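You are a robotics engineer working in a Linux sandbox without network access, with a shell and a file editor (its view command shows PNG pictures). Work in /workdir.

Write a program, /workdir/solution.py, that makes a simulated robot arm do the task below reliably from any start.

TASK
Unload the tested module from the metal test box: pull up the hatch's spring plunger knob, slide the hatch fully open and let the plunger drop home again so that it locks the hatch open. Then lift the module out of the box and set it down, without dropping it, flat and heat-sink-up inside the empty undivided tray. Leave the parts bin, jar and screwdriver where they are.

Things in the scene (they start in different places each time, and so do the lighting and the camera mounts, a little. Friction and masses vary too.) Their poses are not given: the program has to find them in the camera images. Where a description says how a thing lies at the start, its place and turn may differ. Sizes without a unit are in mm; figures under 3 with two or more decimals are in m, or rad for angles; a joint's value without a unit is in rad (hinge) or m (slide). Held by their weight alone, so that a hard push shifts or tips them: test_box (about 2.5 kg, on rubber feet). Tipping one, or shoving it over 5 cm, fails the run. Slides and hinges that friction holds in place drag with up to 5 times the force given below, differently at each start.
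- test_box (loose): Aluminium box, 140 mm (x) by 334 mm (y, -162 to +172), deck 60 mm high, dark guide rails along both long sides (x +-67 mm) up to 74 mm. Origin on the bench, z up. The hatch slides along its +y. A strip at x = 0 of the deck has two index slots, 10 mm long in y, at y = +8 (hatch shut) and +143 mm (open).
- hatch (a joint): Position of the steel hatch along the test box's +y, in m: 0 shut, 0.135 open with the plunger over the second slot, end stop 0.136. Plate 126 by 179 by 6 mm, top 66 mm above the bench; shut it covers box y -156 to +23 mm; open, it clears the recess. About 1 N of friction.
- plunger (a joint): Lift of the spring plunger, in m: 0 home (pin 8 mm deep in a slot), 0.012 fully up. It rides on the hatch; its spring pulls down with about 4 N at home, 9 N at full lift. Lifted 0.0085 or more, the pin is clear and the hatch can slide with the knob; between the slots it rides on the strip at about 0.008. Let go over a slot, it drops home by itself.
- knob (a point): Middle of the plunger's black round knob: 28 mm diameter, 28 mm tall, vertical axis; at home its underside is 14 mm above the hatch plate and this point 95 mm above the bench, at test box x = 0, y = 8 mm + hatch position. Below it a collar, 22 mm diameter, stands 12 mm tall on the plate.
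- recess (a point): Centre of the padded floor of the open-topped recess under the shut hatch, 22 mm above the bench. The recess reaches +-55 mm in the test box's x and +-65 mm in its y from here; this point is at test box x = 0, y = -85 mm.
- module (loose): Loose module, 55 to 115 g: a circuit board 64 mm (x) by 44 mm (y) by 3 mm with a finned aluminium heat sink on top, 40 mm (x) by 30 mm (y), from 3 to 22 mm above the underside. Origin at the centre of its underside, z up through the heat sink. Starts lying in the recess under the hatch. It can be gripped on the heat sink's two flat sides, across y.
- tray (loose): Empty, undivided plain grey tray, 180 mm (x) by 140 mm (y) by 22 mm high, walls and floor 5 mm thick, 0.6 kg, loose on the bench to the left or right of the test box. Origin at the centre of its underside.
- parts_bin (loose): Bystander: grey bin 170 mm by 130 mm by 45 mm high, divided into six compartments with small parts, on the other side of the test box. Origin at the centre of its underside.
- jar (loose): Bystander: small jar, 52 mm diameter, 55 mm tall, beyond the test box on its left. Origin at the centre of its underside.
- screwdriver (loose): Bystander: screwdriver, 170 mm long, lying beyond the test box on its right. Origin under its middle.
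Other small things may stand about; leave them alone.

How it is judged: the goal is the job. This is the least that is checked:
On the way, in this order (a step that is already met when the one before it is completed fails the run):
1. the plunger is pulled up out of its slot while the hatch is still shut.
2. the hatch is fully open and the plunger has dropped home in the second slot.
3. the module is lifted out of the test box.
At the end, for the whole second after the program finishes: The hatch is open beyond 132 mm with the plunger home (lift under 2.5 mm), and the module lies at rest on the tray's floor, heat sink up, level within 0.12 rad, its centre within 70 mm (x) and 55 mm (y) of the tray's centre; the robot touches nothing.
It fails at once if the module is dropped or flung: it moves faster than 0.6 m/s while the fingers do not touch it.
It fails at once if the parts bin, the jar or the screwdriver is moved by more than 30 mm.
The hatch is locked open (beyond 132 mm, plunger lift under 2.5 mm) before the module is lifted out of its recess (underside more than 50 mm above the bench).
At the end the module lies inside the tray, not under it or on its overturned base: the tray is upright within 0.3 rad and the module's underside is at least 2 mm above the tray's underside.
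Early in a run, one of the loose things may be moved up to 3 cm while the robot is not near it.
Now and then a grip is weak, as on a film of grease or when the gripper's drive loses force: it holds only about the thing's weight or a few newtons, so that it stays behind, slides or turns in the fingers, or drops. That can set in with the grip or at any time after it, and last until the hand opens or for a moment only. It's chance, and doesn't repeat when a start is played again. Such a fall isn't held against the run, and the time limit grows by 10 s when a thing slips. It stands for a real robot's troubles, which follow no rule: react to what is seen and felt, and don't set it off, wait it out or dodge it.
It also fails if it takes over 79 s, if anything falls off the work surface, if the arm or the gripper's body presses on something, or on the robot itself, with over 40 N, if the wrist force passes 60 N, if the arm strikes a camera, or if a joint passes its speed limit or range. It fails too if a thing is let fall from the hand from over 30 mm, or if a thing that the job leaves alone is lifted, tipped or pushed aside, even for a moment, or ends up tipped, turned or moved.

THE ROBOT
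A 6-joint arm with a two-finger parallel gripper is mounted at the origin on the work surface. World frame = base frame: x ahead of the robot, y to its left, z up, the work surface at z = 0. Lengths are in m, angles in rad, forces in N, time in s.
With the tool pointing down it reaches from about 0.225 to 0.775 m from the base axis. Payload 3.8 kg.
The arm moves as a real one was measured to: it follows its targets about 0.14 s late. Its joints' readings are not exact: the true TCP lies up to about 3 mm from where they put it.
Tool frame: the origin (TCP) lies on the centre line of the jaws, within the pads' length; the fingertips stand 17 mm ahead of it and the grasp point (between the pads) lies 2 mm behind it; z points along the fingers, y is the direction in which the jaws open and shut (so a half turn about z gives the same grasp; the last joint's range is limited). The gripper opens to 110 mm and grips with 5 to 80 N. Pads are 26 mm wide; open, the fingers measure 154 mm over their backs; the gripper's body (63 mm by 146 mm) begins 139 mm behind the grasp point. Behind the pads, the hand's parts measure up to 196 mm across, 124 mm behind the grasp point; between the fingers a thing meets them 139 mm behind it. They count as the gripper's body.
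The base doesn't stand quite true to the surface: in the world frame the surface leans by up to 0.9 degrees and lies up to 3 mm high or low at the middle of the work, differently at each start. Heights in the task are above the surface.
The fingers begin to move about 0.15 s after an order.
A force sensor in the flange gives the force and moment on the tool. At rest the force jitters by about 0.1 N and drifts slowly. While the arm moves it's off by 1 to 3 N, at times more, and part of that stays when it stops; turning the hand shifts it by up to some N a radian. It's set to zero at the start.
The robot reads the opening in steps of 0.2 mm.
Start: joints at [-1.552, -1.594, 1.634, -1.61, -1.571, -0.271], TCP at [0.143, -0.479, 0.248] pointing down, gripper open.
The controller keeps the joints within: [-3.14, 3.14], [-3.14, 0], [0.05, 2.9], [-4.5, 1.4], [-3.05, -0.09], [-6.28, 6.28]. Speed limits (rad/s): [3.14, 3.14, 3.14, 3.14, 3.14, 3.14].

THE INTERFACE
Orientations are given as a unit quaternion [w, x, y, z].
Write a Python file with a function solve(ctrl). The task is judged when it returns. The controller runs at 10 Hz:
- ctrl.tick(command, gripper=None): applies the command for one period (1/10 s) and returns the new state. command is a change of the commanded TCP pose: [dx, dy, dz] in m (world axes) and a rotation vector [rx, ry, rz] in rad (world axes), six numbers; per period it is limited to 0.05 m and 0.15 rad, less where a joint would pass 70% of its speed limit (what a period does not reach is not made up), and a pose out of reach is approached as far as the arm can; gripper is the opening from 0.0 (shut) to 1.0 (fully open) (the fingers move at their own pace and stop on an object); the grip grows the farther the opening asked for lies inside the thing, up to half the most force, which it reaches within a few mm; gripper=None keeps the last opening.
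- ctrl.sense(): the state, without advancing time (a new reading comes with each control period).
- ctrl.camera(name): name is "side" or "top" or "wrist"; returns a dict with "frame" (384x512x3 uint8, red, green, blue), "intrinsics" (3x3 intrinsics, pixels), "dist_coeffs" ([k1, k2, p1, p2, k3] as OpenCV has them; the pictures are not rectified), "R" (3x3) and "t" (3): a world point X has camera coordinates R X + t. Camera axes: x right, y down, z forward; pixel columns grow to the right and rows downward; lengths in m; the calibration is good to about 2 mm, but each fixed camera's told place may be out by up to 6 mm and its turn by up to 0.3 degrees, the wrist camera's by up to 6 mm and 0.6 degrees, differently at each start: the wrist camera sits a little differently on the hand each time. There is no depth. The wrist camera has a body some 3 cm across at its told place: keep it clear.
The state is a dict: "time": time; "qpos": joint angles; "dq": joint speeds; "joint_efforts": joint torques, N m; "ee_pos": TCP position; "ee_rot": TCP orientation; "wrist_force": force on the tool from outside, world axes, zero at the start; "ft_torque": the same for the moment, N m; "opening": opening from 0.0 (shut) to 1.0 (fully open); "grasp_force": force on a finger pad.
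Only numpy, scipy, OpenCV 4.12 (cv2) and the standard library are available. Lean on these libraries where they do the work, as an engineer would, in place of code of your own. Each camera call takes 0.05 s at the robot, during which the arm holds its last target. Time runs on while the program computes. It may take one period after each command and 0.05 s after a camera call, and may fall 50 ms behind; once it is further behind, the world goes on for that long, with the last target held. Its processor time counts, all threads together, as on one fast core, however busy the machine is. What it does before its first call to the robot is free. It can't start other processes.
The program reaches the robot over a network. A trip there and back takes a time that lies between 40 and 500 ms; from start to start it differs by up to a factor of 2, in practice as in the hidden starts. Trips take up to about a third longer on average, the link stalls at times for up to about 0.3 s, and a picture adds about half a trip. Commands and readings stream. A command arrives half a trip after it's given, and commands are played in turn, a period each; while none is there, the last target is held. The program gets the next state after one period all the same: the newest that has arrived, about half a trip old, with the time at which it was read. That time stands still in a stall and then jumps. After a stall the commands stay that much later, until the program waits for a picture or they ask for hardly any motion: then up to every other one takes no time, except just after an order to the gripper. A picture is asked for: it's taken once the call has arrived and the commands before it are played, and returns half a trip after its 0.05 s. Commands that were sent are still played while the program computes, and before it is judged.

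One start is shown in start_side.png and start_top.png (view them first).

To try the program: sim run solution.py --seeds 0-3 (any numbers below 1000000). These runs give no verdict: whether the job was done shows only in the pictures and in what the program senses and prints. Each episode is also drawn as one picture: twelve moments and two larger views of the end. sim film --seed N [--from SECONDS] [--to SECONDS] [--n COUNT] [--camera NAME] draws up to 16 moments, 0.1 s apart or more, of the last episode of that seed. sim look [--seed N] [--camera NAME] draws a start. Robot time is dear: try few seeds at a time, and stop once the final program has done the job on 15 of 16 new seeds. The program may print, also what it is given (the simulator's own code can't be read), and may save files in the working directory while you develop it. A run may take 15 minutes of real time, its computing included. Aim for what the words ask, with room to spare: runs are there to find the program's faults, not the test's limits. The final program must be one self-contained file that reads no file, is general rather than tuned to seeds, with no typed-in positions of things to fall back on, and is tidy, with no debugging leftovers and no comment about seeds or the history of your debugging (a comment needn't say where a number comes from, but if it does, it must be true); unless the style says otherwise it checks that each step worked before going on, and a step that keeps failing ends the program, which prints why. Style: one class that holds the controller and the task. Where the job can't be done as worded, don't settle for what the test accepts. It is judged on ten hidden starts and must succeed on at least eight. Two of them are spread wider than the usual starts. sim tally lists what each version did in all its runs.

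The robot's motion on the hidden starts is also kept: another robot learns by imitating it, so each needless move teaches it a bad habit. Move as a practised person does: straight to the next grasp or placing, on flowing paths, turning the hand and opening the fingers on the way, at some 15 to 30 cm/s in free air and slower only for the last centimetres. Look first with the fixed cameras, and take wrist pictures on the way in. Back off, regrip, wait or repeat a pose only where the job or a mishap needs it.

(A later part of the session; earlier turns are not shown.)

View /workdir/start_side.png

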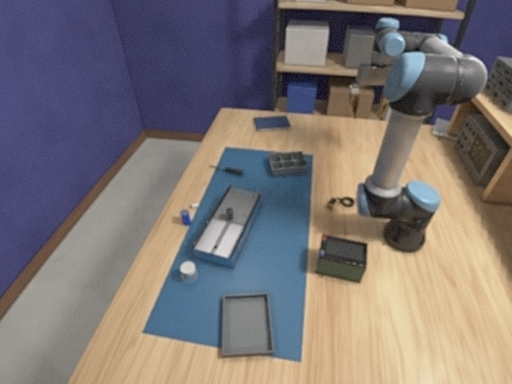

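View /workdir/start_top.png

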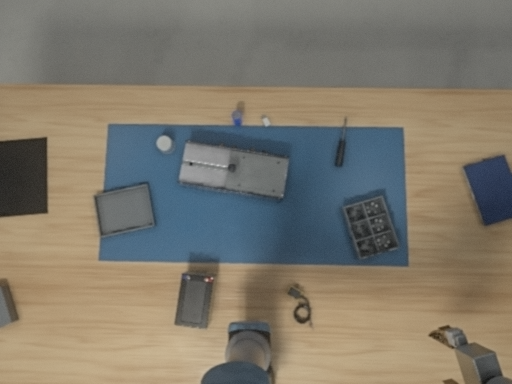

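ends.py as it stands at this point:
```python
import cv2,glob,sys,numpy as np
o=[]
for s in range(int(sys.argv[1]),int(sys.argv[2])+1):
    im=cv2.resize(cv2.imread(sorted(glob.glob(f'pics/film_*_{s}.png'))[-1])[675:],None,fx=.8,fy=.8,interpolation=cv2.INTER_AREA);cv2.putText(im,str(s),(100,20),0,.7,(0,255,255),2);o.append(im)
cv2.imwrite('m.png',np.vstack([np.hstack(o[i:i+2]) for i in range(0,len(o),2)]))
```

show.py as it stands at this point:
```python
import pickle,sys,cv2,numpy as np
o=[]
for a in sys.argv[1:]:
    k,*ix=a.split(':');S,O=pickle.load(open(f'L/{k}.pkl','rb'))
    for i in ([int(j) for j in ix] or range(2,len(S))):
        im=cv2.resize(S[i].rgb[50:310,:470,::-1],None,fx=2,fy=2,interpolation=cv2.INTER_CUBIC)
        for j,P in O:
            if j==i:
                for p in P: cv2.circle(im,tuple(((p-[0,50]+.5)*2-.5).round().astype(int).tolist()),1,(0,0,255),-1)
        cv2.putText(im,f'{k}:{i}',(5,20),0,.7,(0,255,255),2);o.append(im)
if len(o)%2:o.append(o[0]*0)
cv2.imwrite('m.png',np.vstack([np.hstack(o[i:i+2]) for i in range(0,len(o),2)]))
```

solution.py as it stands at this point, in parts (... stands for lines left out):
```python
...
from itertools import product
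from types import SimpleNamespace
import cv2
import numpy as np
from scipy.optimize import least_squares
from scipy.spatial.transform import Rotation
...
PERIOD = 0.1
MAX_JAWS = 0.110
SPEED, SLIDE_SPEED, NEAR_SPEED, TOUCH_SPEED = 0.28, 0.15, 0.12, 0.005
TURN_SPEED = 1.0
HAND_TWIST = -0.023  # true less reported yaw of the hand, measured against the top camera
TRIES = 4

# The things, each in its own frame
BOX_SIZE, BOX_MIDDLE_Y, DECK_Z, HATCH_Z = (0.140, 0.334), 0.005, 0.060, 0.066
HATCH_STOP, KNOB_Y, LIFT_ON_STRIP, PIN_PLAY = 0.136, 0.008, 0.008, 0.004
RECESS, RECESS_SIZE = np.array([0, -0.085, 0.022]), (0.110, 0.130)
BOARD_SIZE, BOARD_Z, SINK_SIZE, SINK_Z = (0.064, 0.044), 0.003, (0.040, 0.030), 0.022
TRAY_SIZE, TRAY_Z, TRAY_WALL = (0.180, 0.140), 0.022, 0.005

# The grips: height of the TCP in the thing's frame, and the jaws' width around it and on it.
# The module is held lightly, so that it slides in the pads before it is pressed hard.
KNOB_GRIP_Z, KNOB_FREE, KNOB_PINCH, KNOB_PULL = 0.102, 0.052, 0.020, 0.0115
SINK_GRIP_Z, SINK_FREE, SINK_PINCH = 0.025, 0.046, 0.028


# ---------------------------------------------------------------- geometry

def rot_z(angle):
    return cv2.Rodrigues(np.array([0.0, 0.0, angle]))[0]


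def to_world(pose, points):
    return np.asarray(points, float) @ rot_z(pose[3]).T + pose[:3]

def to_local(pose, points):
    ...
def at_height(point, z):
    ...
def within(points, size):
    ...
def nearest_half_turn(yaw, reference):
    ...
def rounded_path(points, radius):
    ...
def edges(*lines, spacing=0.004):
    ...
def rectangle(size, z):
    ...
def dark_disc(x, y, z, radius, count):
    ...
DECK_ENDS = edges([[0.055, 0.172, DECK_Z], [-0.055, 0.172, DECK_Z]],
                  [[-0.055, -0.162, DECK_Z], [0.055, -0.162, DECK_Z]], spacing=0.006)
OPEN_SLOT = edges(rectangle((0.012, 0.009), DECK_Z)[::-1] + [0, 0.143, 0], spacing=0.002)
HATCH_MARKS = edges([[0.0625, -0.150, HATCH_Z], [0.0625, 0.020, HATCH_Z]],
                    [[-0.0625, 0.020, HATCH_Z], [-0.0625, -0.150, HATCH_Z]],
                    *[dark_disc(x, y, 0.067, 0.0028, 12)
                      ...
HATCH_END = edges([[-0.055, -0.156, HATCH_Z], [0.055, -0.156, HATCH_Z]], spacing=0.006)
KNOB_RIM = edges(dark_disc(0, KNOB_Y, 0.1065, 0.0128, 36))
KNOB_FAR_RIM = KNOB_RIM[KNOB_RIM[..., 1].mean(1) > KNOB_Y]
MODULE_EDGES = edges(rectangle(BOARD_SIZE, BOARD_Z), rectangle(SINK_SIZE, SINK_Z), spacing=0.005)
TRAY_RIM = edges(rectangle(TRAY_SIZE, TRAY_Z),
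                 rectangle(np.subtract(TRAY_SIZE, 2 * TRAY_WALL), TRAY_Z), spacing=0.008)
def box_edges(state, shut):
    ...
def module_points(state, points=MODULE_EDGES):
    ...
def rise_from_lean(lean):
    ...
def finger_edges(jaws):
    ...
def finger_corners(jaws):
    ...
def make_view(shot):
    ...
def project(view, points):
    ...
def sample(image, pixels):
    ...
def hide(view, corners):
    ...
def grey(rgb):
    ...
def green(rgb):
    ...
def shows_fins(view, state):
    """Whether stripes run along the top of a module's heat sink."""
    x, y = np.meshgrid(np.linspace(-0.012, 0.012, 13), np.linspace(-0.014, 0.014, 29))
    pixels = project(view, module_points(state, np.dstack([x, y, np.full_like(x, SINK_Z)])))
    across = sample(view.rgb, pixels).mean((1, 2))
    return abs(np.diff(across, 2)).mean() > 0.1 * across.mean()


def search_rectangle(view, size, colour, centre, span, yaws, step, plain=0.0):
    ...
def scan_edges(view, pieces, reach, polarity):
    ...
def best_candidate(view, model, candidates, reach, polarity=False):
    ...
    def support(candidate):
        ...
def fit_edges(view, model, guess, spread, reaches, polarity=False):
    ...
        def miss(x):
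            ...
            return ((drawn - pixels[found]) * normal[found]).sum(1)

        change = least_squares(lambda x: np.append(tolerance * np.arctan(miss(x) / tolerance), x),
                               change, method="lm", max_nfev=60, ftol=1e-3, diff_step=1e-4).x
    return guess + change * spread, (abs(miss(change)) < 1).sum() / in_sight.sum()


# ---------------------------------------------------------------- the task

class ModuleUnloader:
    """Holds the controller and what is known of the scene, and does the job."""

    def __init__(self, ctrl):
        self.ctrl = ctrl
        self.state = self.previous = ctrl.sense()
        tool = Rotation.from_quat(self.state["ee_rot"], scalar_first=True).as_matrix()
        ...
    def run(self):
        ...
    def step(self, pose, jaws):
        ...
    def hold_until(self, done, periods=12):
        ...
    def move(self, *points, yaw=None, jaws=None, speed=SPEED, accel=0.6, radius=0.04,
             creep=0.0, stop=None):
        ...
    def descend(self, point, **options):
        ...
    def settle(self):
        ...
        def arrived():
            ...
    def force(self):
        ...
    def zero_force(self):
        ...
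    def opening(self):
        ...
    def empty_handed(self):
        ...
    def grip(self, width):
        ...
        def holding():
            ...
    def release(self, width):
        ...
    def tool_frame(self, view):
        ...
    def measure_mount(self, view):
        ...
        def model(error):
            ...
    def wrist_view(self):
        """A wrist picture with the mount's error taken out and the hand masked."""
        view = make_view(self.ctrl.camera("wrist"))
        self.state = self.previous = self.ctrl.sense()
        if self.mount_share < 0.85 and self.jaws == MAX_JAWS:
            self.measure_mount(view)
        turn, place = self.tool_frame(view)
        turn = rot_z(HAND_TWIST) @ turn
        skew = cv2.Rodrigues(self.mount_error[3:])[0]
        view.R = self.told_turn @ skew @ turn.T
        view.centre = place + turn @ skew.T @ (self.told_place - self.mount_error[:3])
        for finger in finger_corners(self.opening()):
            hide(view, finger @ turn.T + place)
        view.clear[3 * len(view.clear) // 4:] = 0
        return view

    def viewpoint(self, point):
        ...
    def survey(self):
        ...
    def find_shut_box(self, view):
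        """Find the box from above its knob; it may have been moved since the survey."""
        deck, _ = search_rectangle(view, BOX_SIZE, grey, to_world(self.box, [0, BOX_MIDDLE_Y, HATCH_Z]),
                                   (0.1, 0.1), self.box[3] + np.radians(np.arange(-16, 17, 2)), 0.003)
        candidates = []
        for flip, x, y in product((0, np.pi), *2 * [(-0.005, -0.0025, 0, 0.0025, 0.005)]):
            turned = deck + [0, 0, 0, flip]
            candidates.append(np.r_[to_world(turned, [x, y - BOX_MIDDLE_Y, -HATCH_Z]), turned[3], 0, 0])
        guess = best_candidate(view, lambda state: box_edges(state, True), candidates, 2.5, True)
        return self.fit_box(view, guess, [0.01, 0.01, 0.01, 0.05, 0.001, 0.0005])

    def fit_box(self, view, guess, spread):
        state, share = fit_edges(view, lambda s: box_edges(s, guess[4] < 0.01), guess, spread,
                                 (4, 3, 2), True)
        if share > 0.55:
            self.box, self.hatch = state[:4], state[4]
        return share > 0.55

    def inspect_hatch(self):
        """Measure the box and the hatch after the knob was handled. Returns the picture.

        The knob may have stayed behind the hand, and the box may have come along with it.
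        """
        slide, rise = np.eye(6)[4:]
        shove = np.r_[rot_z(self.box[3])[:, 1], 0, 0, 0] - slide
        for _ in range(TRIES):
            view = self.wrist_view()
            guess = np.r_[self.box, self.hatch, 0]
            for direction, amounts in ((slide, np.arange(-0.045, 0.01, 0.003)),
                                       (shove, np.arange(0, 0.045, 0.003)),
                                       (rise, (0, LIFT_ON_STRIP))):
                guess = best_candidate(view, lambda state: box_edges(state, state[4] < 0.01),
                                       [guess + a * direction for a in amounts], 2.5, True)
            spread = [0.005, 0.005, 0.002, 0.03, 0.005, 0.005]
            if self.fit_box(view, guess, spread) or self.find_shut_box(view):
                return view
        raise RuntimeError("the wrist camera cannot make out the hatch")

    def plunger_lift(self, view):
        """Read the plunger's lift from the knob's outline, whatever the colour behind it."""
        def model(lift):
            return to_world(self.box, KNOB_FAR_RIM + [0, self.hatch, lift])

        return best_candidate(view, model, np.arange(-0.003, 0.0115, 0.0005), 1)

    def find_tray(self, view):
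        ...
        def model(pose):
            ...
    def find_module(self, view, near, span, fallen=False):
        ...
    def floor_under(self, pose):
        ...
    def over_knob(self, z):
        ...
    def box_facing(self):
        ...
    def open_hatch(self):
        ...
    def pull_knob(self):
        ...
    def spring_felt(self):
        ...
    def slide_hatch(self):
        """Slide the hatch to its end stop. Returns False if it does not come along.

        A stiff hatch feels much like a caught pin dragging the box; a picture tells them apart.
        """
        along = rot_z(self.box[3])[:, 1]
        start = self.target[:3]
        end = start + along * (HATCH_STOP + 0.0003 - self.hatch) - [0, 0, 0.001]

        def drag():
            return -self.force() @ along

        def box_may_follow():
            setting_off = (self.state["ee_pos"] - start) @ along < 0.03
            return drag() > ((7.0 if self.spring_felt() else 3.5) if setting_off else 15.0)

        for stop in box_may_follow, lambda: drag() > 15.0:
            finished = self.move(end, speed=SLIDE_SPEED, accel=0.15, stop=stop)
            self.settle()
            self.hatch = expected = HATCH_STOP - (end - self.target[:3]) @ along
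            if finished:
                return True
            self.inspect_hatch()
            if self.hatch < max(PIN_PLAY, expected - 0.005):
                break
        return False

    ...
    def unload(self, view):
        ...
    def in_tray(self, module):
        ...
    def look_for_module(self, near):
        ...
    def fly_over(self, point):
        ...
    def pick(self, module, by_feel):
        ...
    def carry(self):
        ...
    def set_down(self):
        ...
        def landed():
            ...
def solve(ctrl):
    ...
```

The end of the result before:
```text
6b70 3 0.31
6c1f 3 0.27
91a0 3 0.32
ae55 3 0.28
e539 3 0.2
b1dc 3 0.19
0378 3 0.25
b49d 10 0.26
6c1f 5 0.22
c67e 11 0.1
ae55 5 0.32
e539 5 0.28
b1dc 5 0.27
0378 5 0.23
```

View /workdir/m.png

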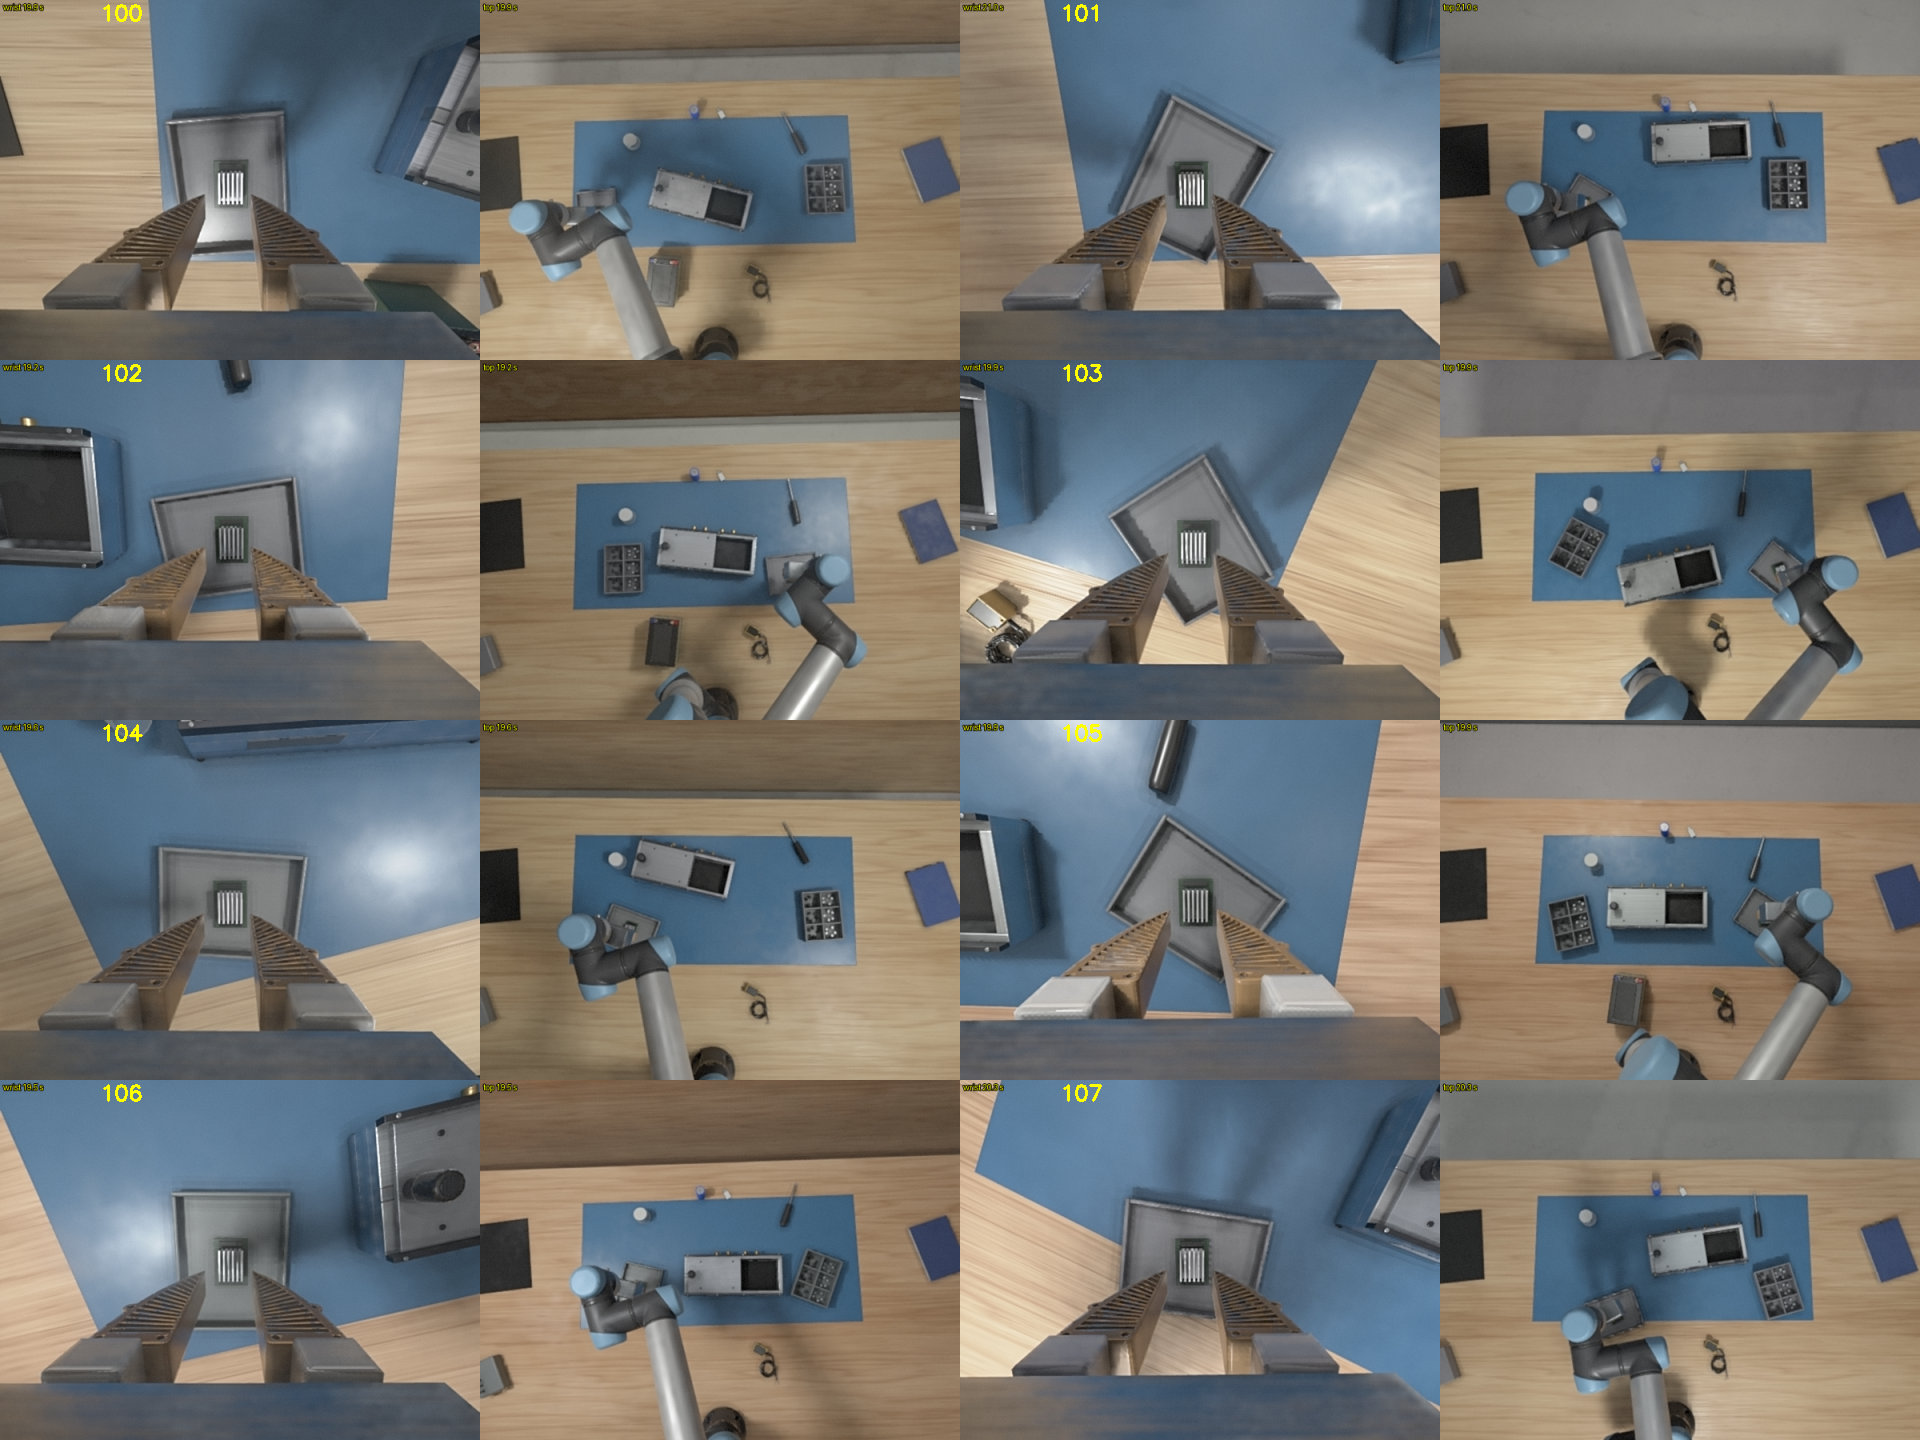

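```bash
cd /workdir; cat e0.py - > ed4.py <<'E'
rep("> 0.1 * across.mean()","> 0.05 * across.mean() or across.mean() > 220")
rep("Whether stripes run along the top of a module's heat sink.","Whether the top of a module's heat sink is striped, or glares too much to show it.")
rep('''rot_z(angle):
    return cv2.Rodrigues(np.array([0.0, 0.0, angle]))[0]''','''rot_z(angle):
    return cv2.Rodrigues(np.array([0.0, 0.0, angle]))[0]''')
open('solution.py','w').write(s)
E
python3 ed4.py; sim run solution.py --seeds 200-207 | grep -v drawn; python3 ends.py 200 207
```

View /workdir/m.png

```text
seed 200: ran (20.38 s, 0.53 s of it while the program computed)
  peaks (forces smoothed over 0.04 s; joint_speed as a share of its limit): {'wrist_N': 19.04, 'joint_speed': 0.22}
  printed:
    The hatch is locked open and the module lies in the tray.
seed 201: ran (18.96 s, 0.51 s of it while the program computed)
  peaks (forces smoothed over 0.04 s; joint_speed as a share of its limit): {'wrist_N': 11.22, 'joint_speed': 0.19}
  printed:
    The hatch is locked open and the module lies in the tray.
seed 202: ran (20.15 s, 0.54 s of it while the program computed)
  peaks (forces smoothed over 0.04 s; joint_speed as a share of its limit): {'wrist_N': 10.99, 'joint_speed': 0.19}
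  printed:
    The hatch is locked open and the module lies in the tray.
seed 203: ran (20.36 s, 0.62 s of it while the program computed)
  peaks (forces smoothed over 0.04 s; joint_speed as a share of its limit): {'wrist_N': 16.99, 'joint_speed': 0.22}
  printed:
    The hatch is locked open and the module lies in the tray.
seed 204: ran (18.88 s, 0.49 s of it while the program computed)
  peaks (forces smoothed over 0.04 s; joint_speed as a share of its limit): {'wrist_N': 9.11, 'joint_speed': 0.19}
  printed:
    The hatch is locked open and the module lies in the tray.
seed 205: ran (17.97 s, 0.62 s of it while the program computed)
  peaks (forces smoothed over 0.04 s; joint_speed as a share of its limit): {'wrist_N': 22.96, 'joint_speed': 0.21}
  printed:
    The hatch is locked open and the module lies in the tray.
seed 206: ran (19.72 s, 0.53 s of it while the program computed)
  peaks (forces smoothed over 0.04 s; joint_speed as a share of its limit): {'wrist_N': 10.97, 'joint_speed': 0.21}
  printed:
    The hatch is locked open and the module lies in the tray.
seed 207: ran (28.71 s, 0.22 s of it while the program computed)
  peaks (forces smoothed over 0.04 s; joint_speed as a share of its limit): {'wrist_N': 14.49, 'joint_speed': 0.24}
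  printed:
    The hatch is not locked open yet: gripping the knob again.
    The hatch is not locked open yet: gripping the knob again.
    The hatch is not locked open yet: gripping the knob again.
    The hatch is not locked open yet: gripping the knob again.
    Stopped: the hatch does not lock open.
8 run
```

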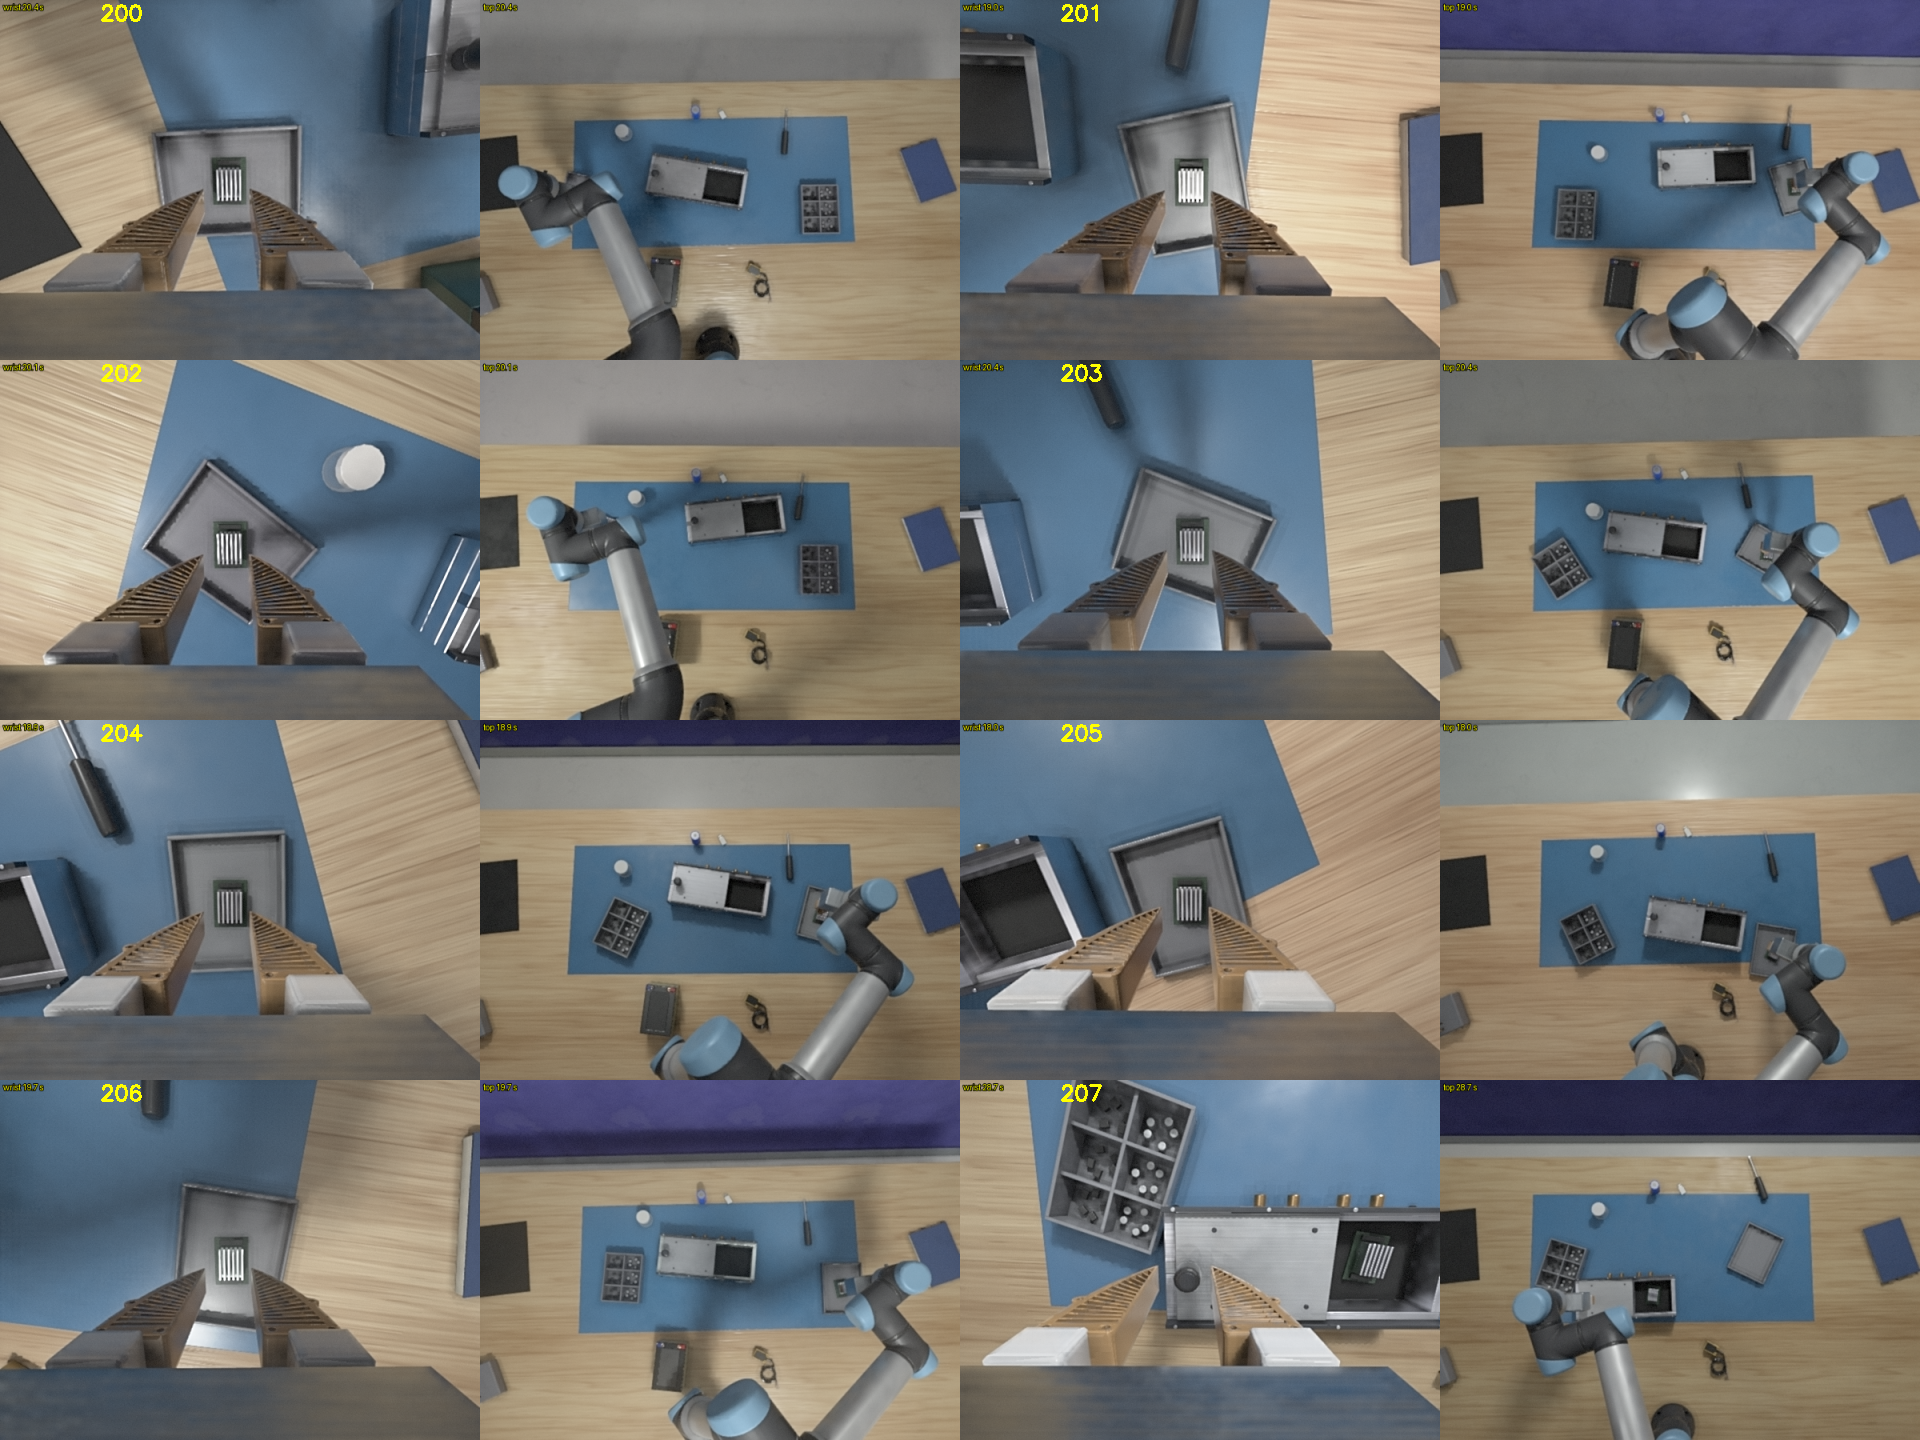

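```bash
cd /workdir; cat solution.py dbg.py > dev.py; sim run dev.py --seeds 207 | tee o.txt; k=$(grep -o 'log ....' o.txt | cut -c5-); python3 - <<E
import pickle,cv2,numpy as np
o=[]
for k,i in [('$k',3),('$k',5),('c67e',5),('c67e',7),('b49d',5),('b49d',7),('6c1f',3),('6b70',3)]:
    S,O=pickle.load(open(f'L/{k}.pkl','rb'))
    im=cv2.resize(S[i].rgb[150:240,:130,::-1],None,fx=5,fy=5,interpolation=cv2.INTER_CUBIC)
    for c,(j,P) in zip([(0,0,255),(0,255,0)],[a for a in O if a[0]==i]):
        for p in P: cv2.circle(im,tuple(((p-[0,150]+.5)*5-.5).round().astype(int).tolist()),1,c,-1)
    o.append(im)
cv2.imwrite('m.png',np.vstack([np.hstack(o[i:i+2]) for i in range(0,len(o),2)]))
E
```

View /workdir/m.png

```text
seed 207: ran (28.71 s, 0.22 s of it while the program computed)
  peaks (forces smoothed over 0.04 s; joint_speed as a share of its limit): {'wrist_N': 14.49, 'joint_speed': 0.24}
  printed:
     fit measure_mount [-3.3  4.5  2.9 -0.7 -1.3  0.5] 0.88
     search survey [434.   30.   60.   87.3] 1.50
     search survey [ 578.  -282.    22.  -436.3] 1.52
     search find_shut_box [437.   33.   66.   17.5] 1.09
     fit fit_box [445.5  29.5   4.1  36.3  -1.5  -0.1] 0.80
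    5.2 grip True ee [445.3  36.5 106.1] d [-0.   0.5  0. ] F [-0.5  3.7  1.1] 24.4 40.0
    6.0 pull_knob True ee [445.2  36.7 116.8] d [-0.1  0.2 -0.7] F [ 3.8  0.9 -8.3] 24.4 40.0
    8.2 slide_hatch True ee [439.3 173.4 115.7] d [-1.  -0.8 -0.9] F [-2.7 -2.9 -7.3] 24.4 40.0
     fit fit_box [445.4  42.7   7.6  36.  120.6  -0. ] 0.77
    The hatch is not locked open yet: gripping the knob again.
     fit fit_box [442.5  78.3   8.9  35.4  86.2  -3.2] 0.75
    13.1 grip True ee [439.2 172.4 118.9] d [-0.   0.1  0. ] F [0.1 0.8 0.1] 23.2 40.0
    13.6 pull_knob True ee [439.1 172.4 121. ] d [-0.1  0.  -1.4] F [ 1.7  1.1 -5.3] 23.2 40.0
     fit fit_box [441.3 105.5   8.9  33.3  81.9  -0.3] 0.78
    14.9 slide_hatch False ee [438.1 196.1 121.4] d [-0.2 -1.4 -0.5] F [ -0.3 -10.7  -5.4] 23.2 40.0
    The hatch is not locked open yet: gripping the knob again.
     fit fit_box [439.9 139.2   8.9  37.6  47.9  -3.3] 0.79
    16.5 grip True ee [437.8 195.1 118.9] d [-0.   0.1  0. ] F [0.4 0.5 0.1] 23.2 40.0
    17.0 pull_knob True ee [437.7 195.1 121.2] d [-0.1  0.  -1.2] F [ 1.5  0.9 -4.8] 23.2 40.0
     fit fit_box [439.6 139.1   8.9  35.8  59.1  -0.9] 0.68
    19.9 slide_hatch True ee [434.3 281.7 120.7] d [-0.2 -1.8 -0.7] F [ -0.9 -12.5  -4.3] 23.2 40.0
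     fit fit_box [440.5 150.2   7.7  32.3 120.8  -0. ] 0.85
    The hatch is not locked open yet: gripping the knob again.
     fit fit_box [437.9 188.4   8.9  32.2  83.9  -2. ] 0.85
    24.8 grip True ee [434.9 280.3 118.9] d [-0.   0.1  0. ] F [-0.2  0.7  0.2] 23.2 40.0
    25.3 pull_knob True ee [434.8 280.3 120.9] d [-0.1 -0.  -1.5] F [ 1.7  1.2 -4.7] 23.2 40.0
     fit fit_box [436.1 208.4   8.5  29.9  79.8  -0.9] 0.77
    26.7 slide_hatch False ee [434.1 297.  121.3] d [-0.2 -1.7 -0.7] F [ -0.5 -12.2  -5.8] 23.2 40.0
    The hatch is not locked open yet: gripping the knob again.
     fit fit_box [436.3 208.6   8.8  31.7  79.3  -3.3] 0.81
    Stopped: the hatch does not lock open.
    log 3344
seed 207 drawn, picture: /workdir/pics/film_34_207.png
1 run
```

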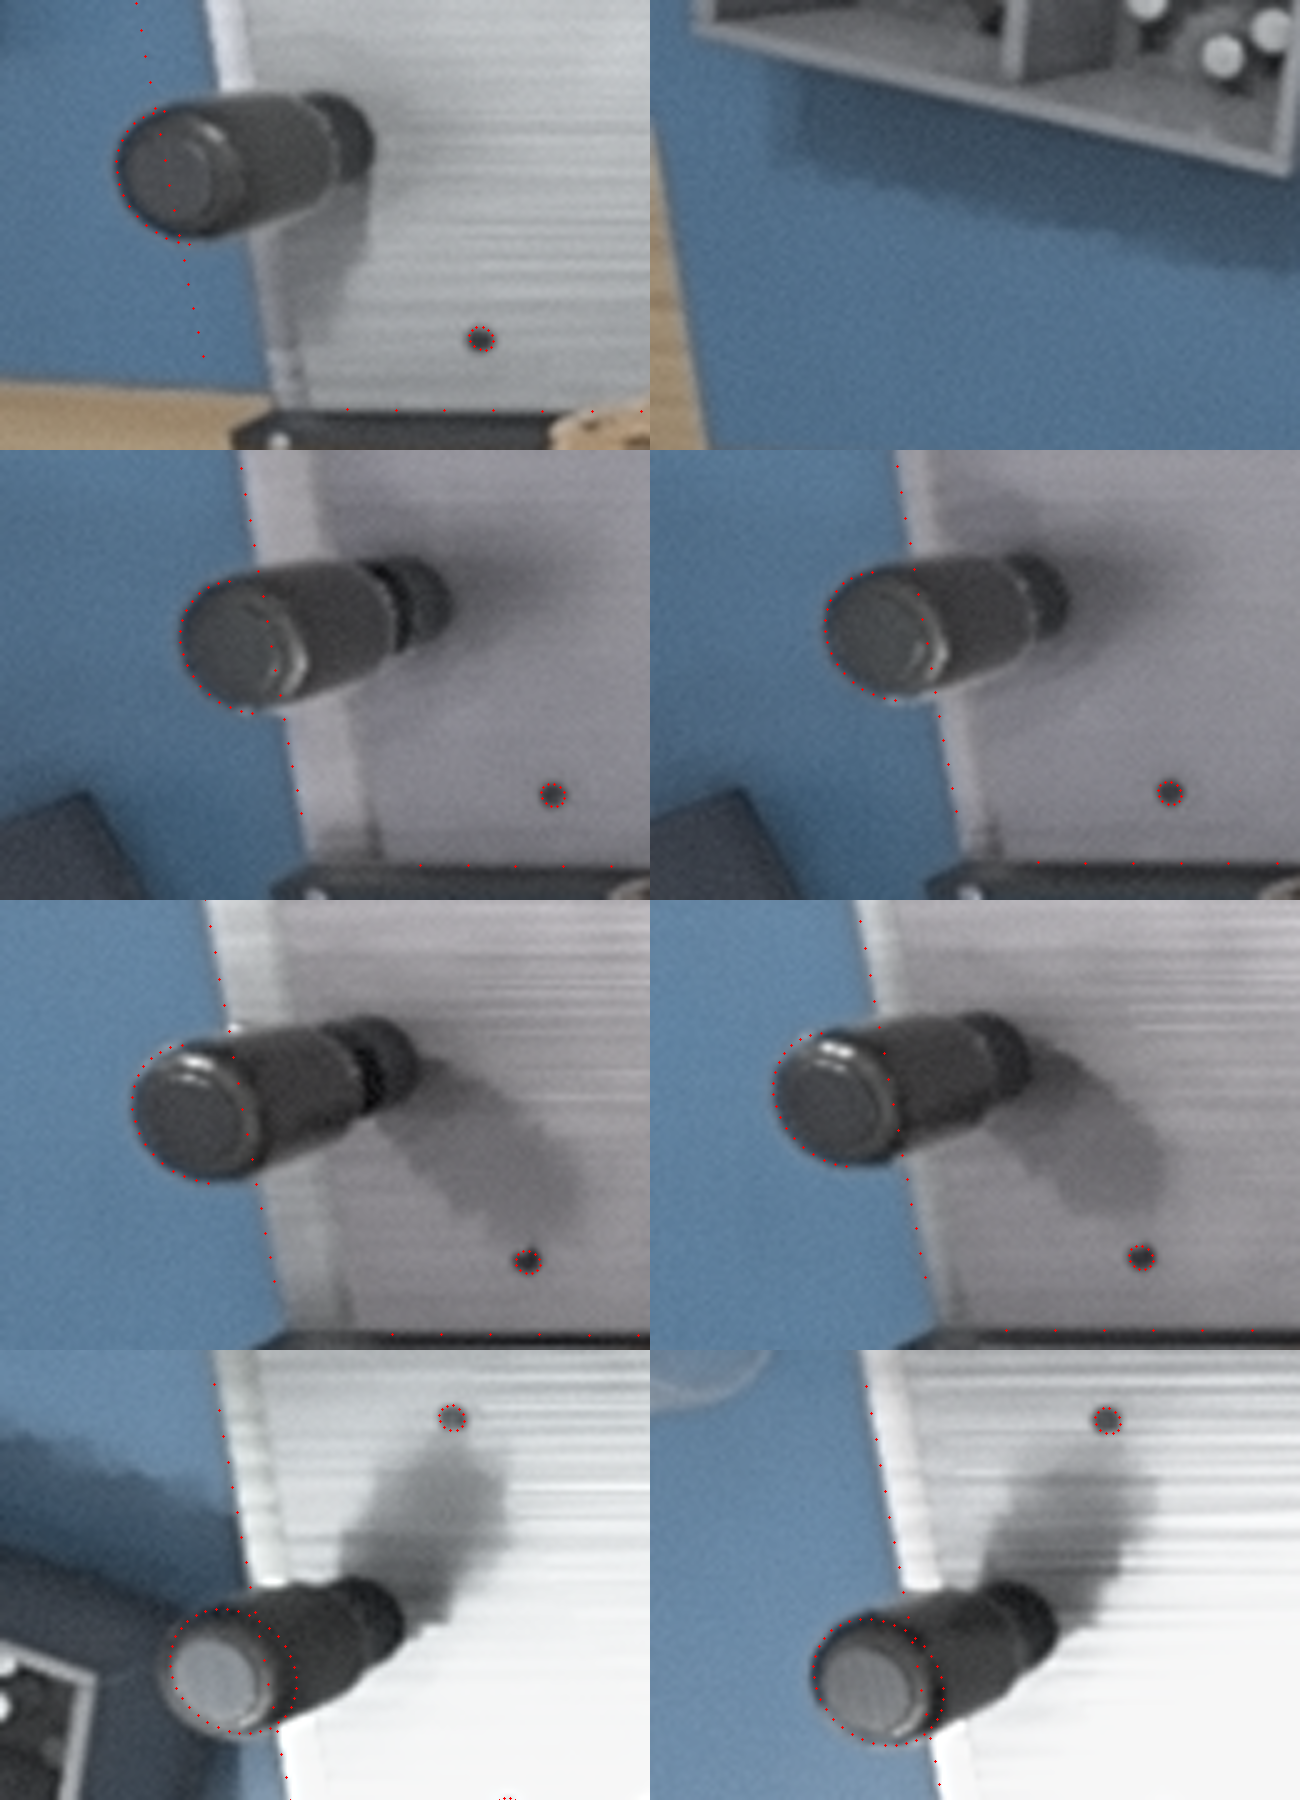

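```bash
cd /workdir; python3 show.py 3344:0:2:3:4
```

View /workdir/m.png

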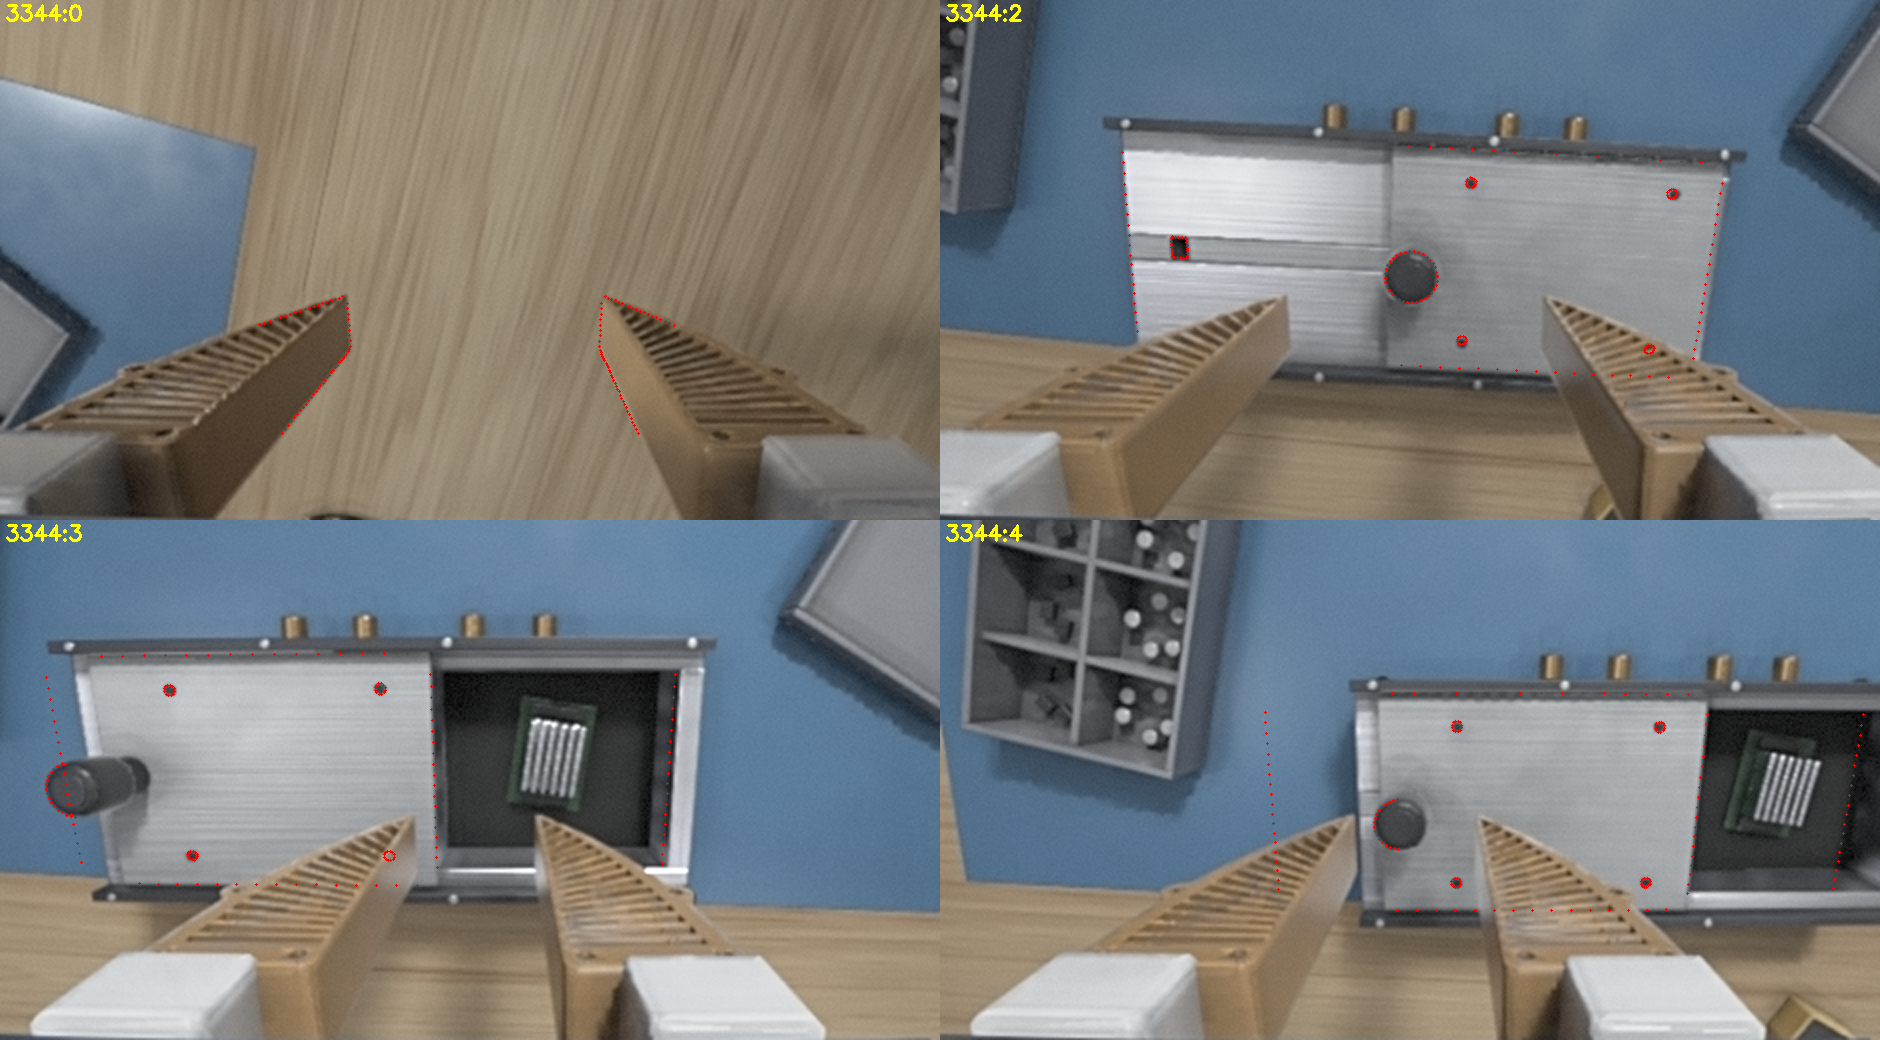

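```bash
cd /workdir; cat e0.py - > ed5.py <<'E'
between("        candidates = []\n        for flip","    def plunger_lift",'''        candidates = []
        for flip, z in product((0, np.pi), (-0.006, 0, 0.006)):
            turned = deck + [0, 0, z, flip]
            candidates += [np.r_[to_world(turned, [x, y - BOX_MIDDLE_Y, -HATCH_Z]), turned[3], 0, 0]
                           for x, y in product(np.linspace(-0.006, 0.006, 5), repeat=2)]
        guess = best_candidate(view, lambda state: box_edges(state, True), candidates, 2.5, True)
        return self.accept_box(view, *fit_box(view, guess, [0.01, 0.01, 0.01, 0.05, 0.001, 0.0005]))

    def accept_box(self, view, state, share):
        """Adopt a fitted box if its edges were found, the deck's ends among them."""
        _, _, strength, in_sight = scan_edges(view, to_world(state, DECK_ENDS), 2, True)
        found = share > 0.55 and (strength > 0.1).sum() > 0.6 * in_sight.sum()
        if found:
            self.box, self.hatch = state[:4], state[4]
        return found

    def inspect_hatch(self):
        """Measure the box and the hatch after the knob was handled. Returns the picture.

        The knob may have stayed behind the hand, and the box may have come along with it:
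        the hatch is fitted first, and then the box is sought along it.
        """
        def vary(state, direction, amounts):
            return best_candidate(view, lambda s: box_edges(s, s[4] < 0.01),
                                  [state + amount * direction for amount in amounts], 2.5, True)

        slide, rise = np.eye(6)[4:]
        shove = np.r_[rot_z(self.box[3])[:, 1], 0, 0, 0] - slide
        spread, distances = [0.005, 0.005, 0.003, 0.03, 0.005, 0.005], np.arange(-0.046, 0.047, 0.002)
        for _ in range(TRIES):
            view = self.wrist_view()
            guess = vary(np.r_[self.box, self.hatch, 0], slide, distances)
            guess, _ = fit_box(view, vary(guess, rise, (0, LIFT_ON_STRIP)), spread)
            fitted = fit_box(view, vary(guess, shove, distances), spread)
            if self.accept_box(view, *fitted) or self.find_shut_box(view):
                return view
        raise RuntimeError("the wrist camera cannot make out the hatch")

''')
rep('''

# ---------------------------------------------------------------- the task''','''

def fit_box(view, guess, spread):
    return fit_edges(view, lambda state: box_edges(state, guess[4] < 0.01), guess, spread, (6, 4, 3, 2), True)


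# ---------------------------------------------------------------- the task''')
rep("else 3.5) if setting_off else 15.0)","else 3.5) if setting_off else MAX_DRAG)")
rep("drag() > 15.0","drag() > MAX_DRAG")
rep("RECESS, RECESS_SIZE =","MAX_DRAG = 8.5  # more than the stiffest hatch takes, so the box is coming along\nRECESS, RECESS_SIZE =")
rep("mount_share < 0.85","mount_share < 0.9")
open('solution.py','w').write(s)
E
python3 ed5.py; cat > t9.py <<'E'
from solution import *
import pickle,copy,time
np.set_printoptions(precision=1,suppress=True,linewidth=200)
B={'6b70':(617.9,33.5,-267.5),'6c1f':(685.2,32.6,289.3),'91a0':(456.4,-83.4,-228.3),'b49d':(586,-45,44),'c67e':(540.1,7.3,-254),'ae55':(667.7,25.6,-232.4),'e539':(559.5,12.6,-54.8),'b1dc':(583.2,24.2,-141.2),'0378':(546.3,55.1,186.2),'3344':(445,29.5,36)}
rng=np.random.default_rng(0);U=rng.uniform
for k,b in B.items():
    S,O=pickle.load(open(f'L/{k}.pkl','rb'));b=np.array([b[0],b[1],0,b[2]])/1e3
    for v in S:v.rgb=v.rgb.astype(np.float32);v.tone=np.sqrt(v.rgb)
    m=ModuleUnloader.__new__(ModuleUnloader);R=[];t=time.time()
    for n in range(14):
        v=copy.copy(S[2]);dz=U(-10,5);v.centre=v.centre+[0,0,dz/1e3];m.box=b+[U(-.035,.035),U(-.035,.035),0,U(-.2,.2)];m.hatch=0
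        ok=m.find_shut_box(v);R.append(np.r_[m.box*1e3-[0,0,dz,0],m.hatch*1e3,ok])
    b0=np.median(R,0);print(k,'shut',b0,'ptp',np.ptp(R,axis=0),'%.2fs'%((time.time()-t)/14))
    for i,h in {'b49d':[(3,.02),(4,.002),(5,.15),(6,.145),(7,.152)],'c67e':[(3,.027),(5,.155),(6,.15),(7,.16)],'3344':[(3,.136),(4,.136),(5,.16)]}.get(k,[(3,.136)]):
        R=[];m.wrist_view=lambda:S[i];t=time.time()
        for n in range(10):
            m.box=(b0[:4]+[U(-2,2),U(-6,6),U(-4,4),U(-15,15)])/1e3;m.hatch=h+U(-.003,.008)
            try:m.inspect_hatch();R.append(np.r_[m.box*1e3,m.hatch*1e3,m.plunger_lift(S[i])*1e3])
            except RuntimeError:print('   FAIL')
        print('    ',i,np.median(R,0),'ptp',np.ptp(R,axis=0),'%.2fs'%((time.time()-t)/10))
E
python3 t9.py
```

```text
6b70 shut [ 617.9   33.5    5.2 -267.7   -1.     1. ] ptp [0.  0.  0.1 0.3 0.1 0. ] 0.16s
     3 [ 615.8   34.2    6.1 -267.3  134.7    0.2] ptp [0.  0.  0.1 0.5 0.  0.5] 0.08s
6c1f shut [685.3  32.6   2.4 289.3  -0.    1. ] ptp [0.  0.  0.  0.5 0.  0. ] 0.16s
   FAIL
   FAIL
   FAIL
     3 [682.5  32.3   2.6 290.7 134.6   1.5] ptp [0.1 0.  0.1 0.6 0.  0. ] 0.36s
91a0 shut [ 456.4  -83.4   -0.8 -228.3   -0.5    1. ] ptp [0.  0.  0.1 0.4 0.  0. ] 0.16s
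     3 [ 454.3  -83.2   -0.2 -224.2  134.4    0.5] ptp [  0.1   0.2   0.2   9.5 134.9   6.5] 0.10s
b49d shut [585.4 -44.9  -2.2  44.1  -0.1   1. ] ptp [0.  0.  0.1 0.3 0.1 0. ] 0.16s
     3 [584.6 -28.3  -2.   44.2   1.8   2. ] ptp [0.1 0.1 0.2 0.5 0.1 2. ] 0.09s
     4 [584.5 -28.6  -2.1  43.    0.9  -0.5] ptp [0.  0.  0.1 0.4 0.  0.5] 0.09s
     5 [584.7 -29.2  -1.8  44.5 127.6   7.5] ptp [0.  0.1 0.1 0.6 0.1 0. ] 0.09s
     6 [583.6 -28.6  -2.3  42.6 127.8   8.5] ptp [0.  0.1 0.1 0.9 0.1 0.5] 0.08s
     7 [584.9 -29.4  -2.1  45.6 136.1  -0.5] ptp [0.  0.  0.  0.4 0.1 0. ] 0.08s
c67e shut [ 539.7    7.2    4.4 -254.2    0.4    1. ] ptp [0.  0.  0.  0.3 0.  0. ] 0.16s
     3 [ 545.5   30.8    4.6 -253.     2.3    0.5] ptp [0.1 0.  0.1 0.8 0.1 1. ] 0.09s
     5 [ 545.3   29.8    4.2 -255.1  126.5    7.5] ptp [0.  0.  0.1 0.2 0.  0. ] 0.08s
     6 [ 545.3   31.1    5.4 -252.1  126.6    2. ] ptp [0.  0.  0.1 0.4 0.  0. ] 0.08s
     7 [ 545.3   29.8    4.  -254.1  135.3   -1. ] ptp [0.  0.  0.  0.2 0.  0. ] 0.08s
ae55 shut [ 667.7   25.7    2.2 -232.3   -0.7    1. ] ptp [0.  0.  0.  0.2 0.  0. ] 0.16s
     3 [ 666.2   26.     2.6 -231.6  135.     0.5] ptp [0.1 0.1 0.1 0.5 0.  0.5] 0.09s
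e539 shut [559.4  12.6   3.9 -54.5  -0.2   1. ] ptp [0.  0.  0.  0.2 0.  0. ] 0.16s
   FAIL
     3 [556.4  14.2   4.2 -53.  133.9  -1. ] ptp [0.  0.  0.1 0.5 0.  0.5] 0.18s
b1dc shut [ 583.1   24.3    2.6 -141.2   -0.8    1. ] ptp [0.  0.  0.  0.3 0.  0. ] 0.16s
     3 [ 580.9   25.6    3.  -135.5  134.2    0. ] ptp [0.  0.  0.1 0.3 0.  0.5] 0.08s
0378 shut [546.2  55.1   3.4 186.5   0.7   1. ] ptp [0.  0.  0.1 0.4 0.  0. ] 0.16s
     3 [544.2  55.    2.9 191.4 134.7   0. ] ptp [0.1 0.  0.  1.  0.  0.5] 0.08s
3344 shut [445.8  27.9   7.   34.7  -0.1   1. ] ptp [0.  0.  0.1 0.6 0.1 0. ] 0.17s
     3 [445.9  27.3   7.1  35.8 136.1   0. ] ptp [0.  0.  0.  0.3 0.  0. ] 0.08s
     4 [444.2  28.6   8.5  36.1 135.7  -3. ] ptp [0.1 0.  0.  0.5 0.1 0.5] 0.08s
     5 [443.5  38.    8.9  33.3 149.5  -1. ] ptp [ 0.5 13.   0.2  0.5 13.1  0.5] 0.09s
```

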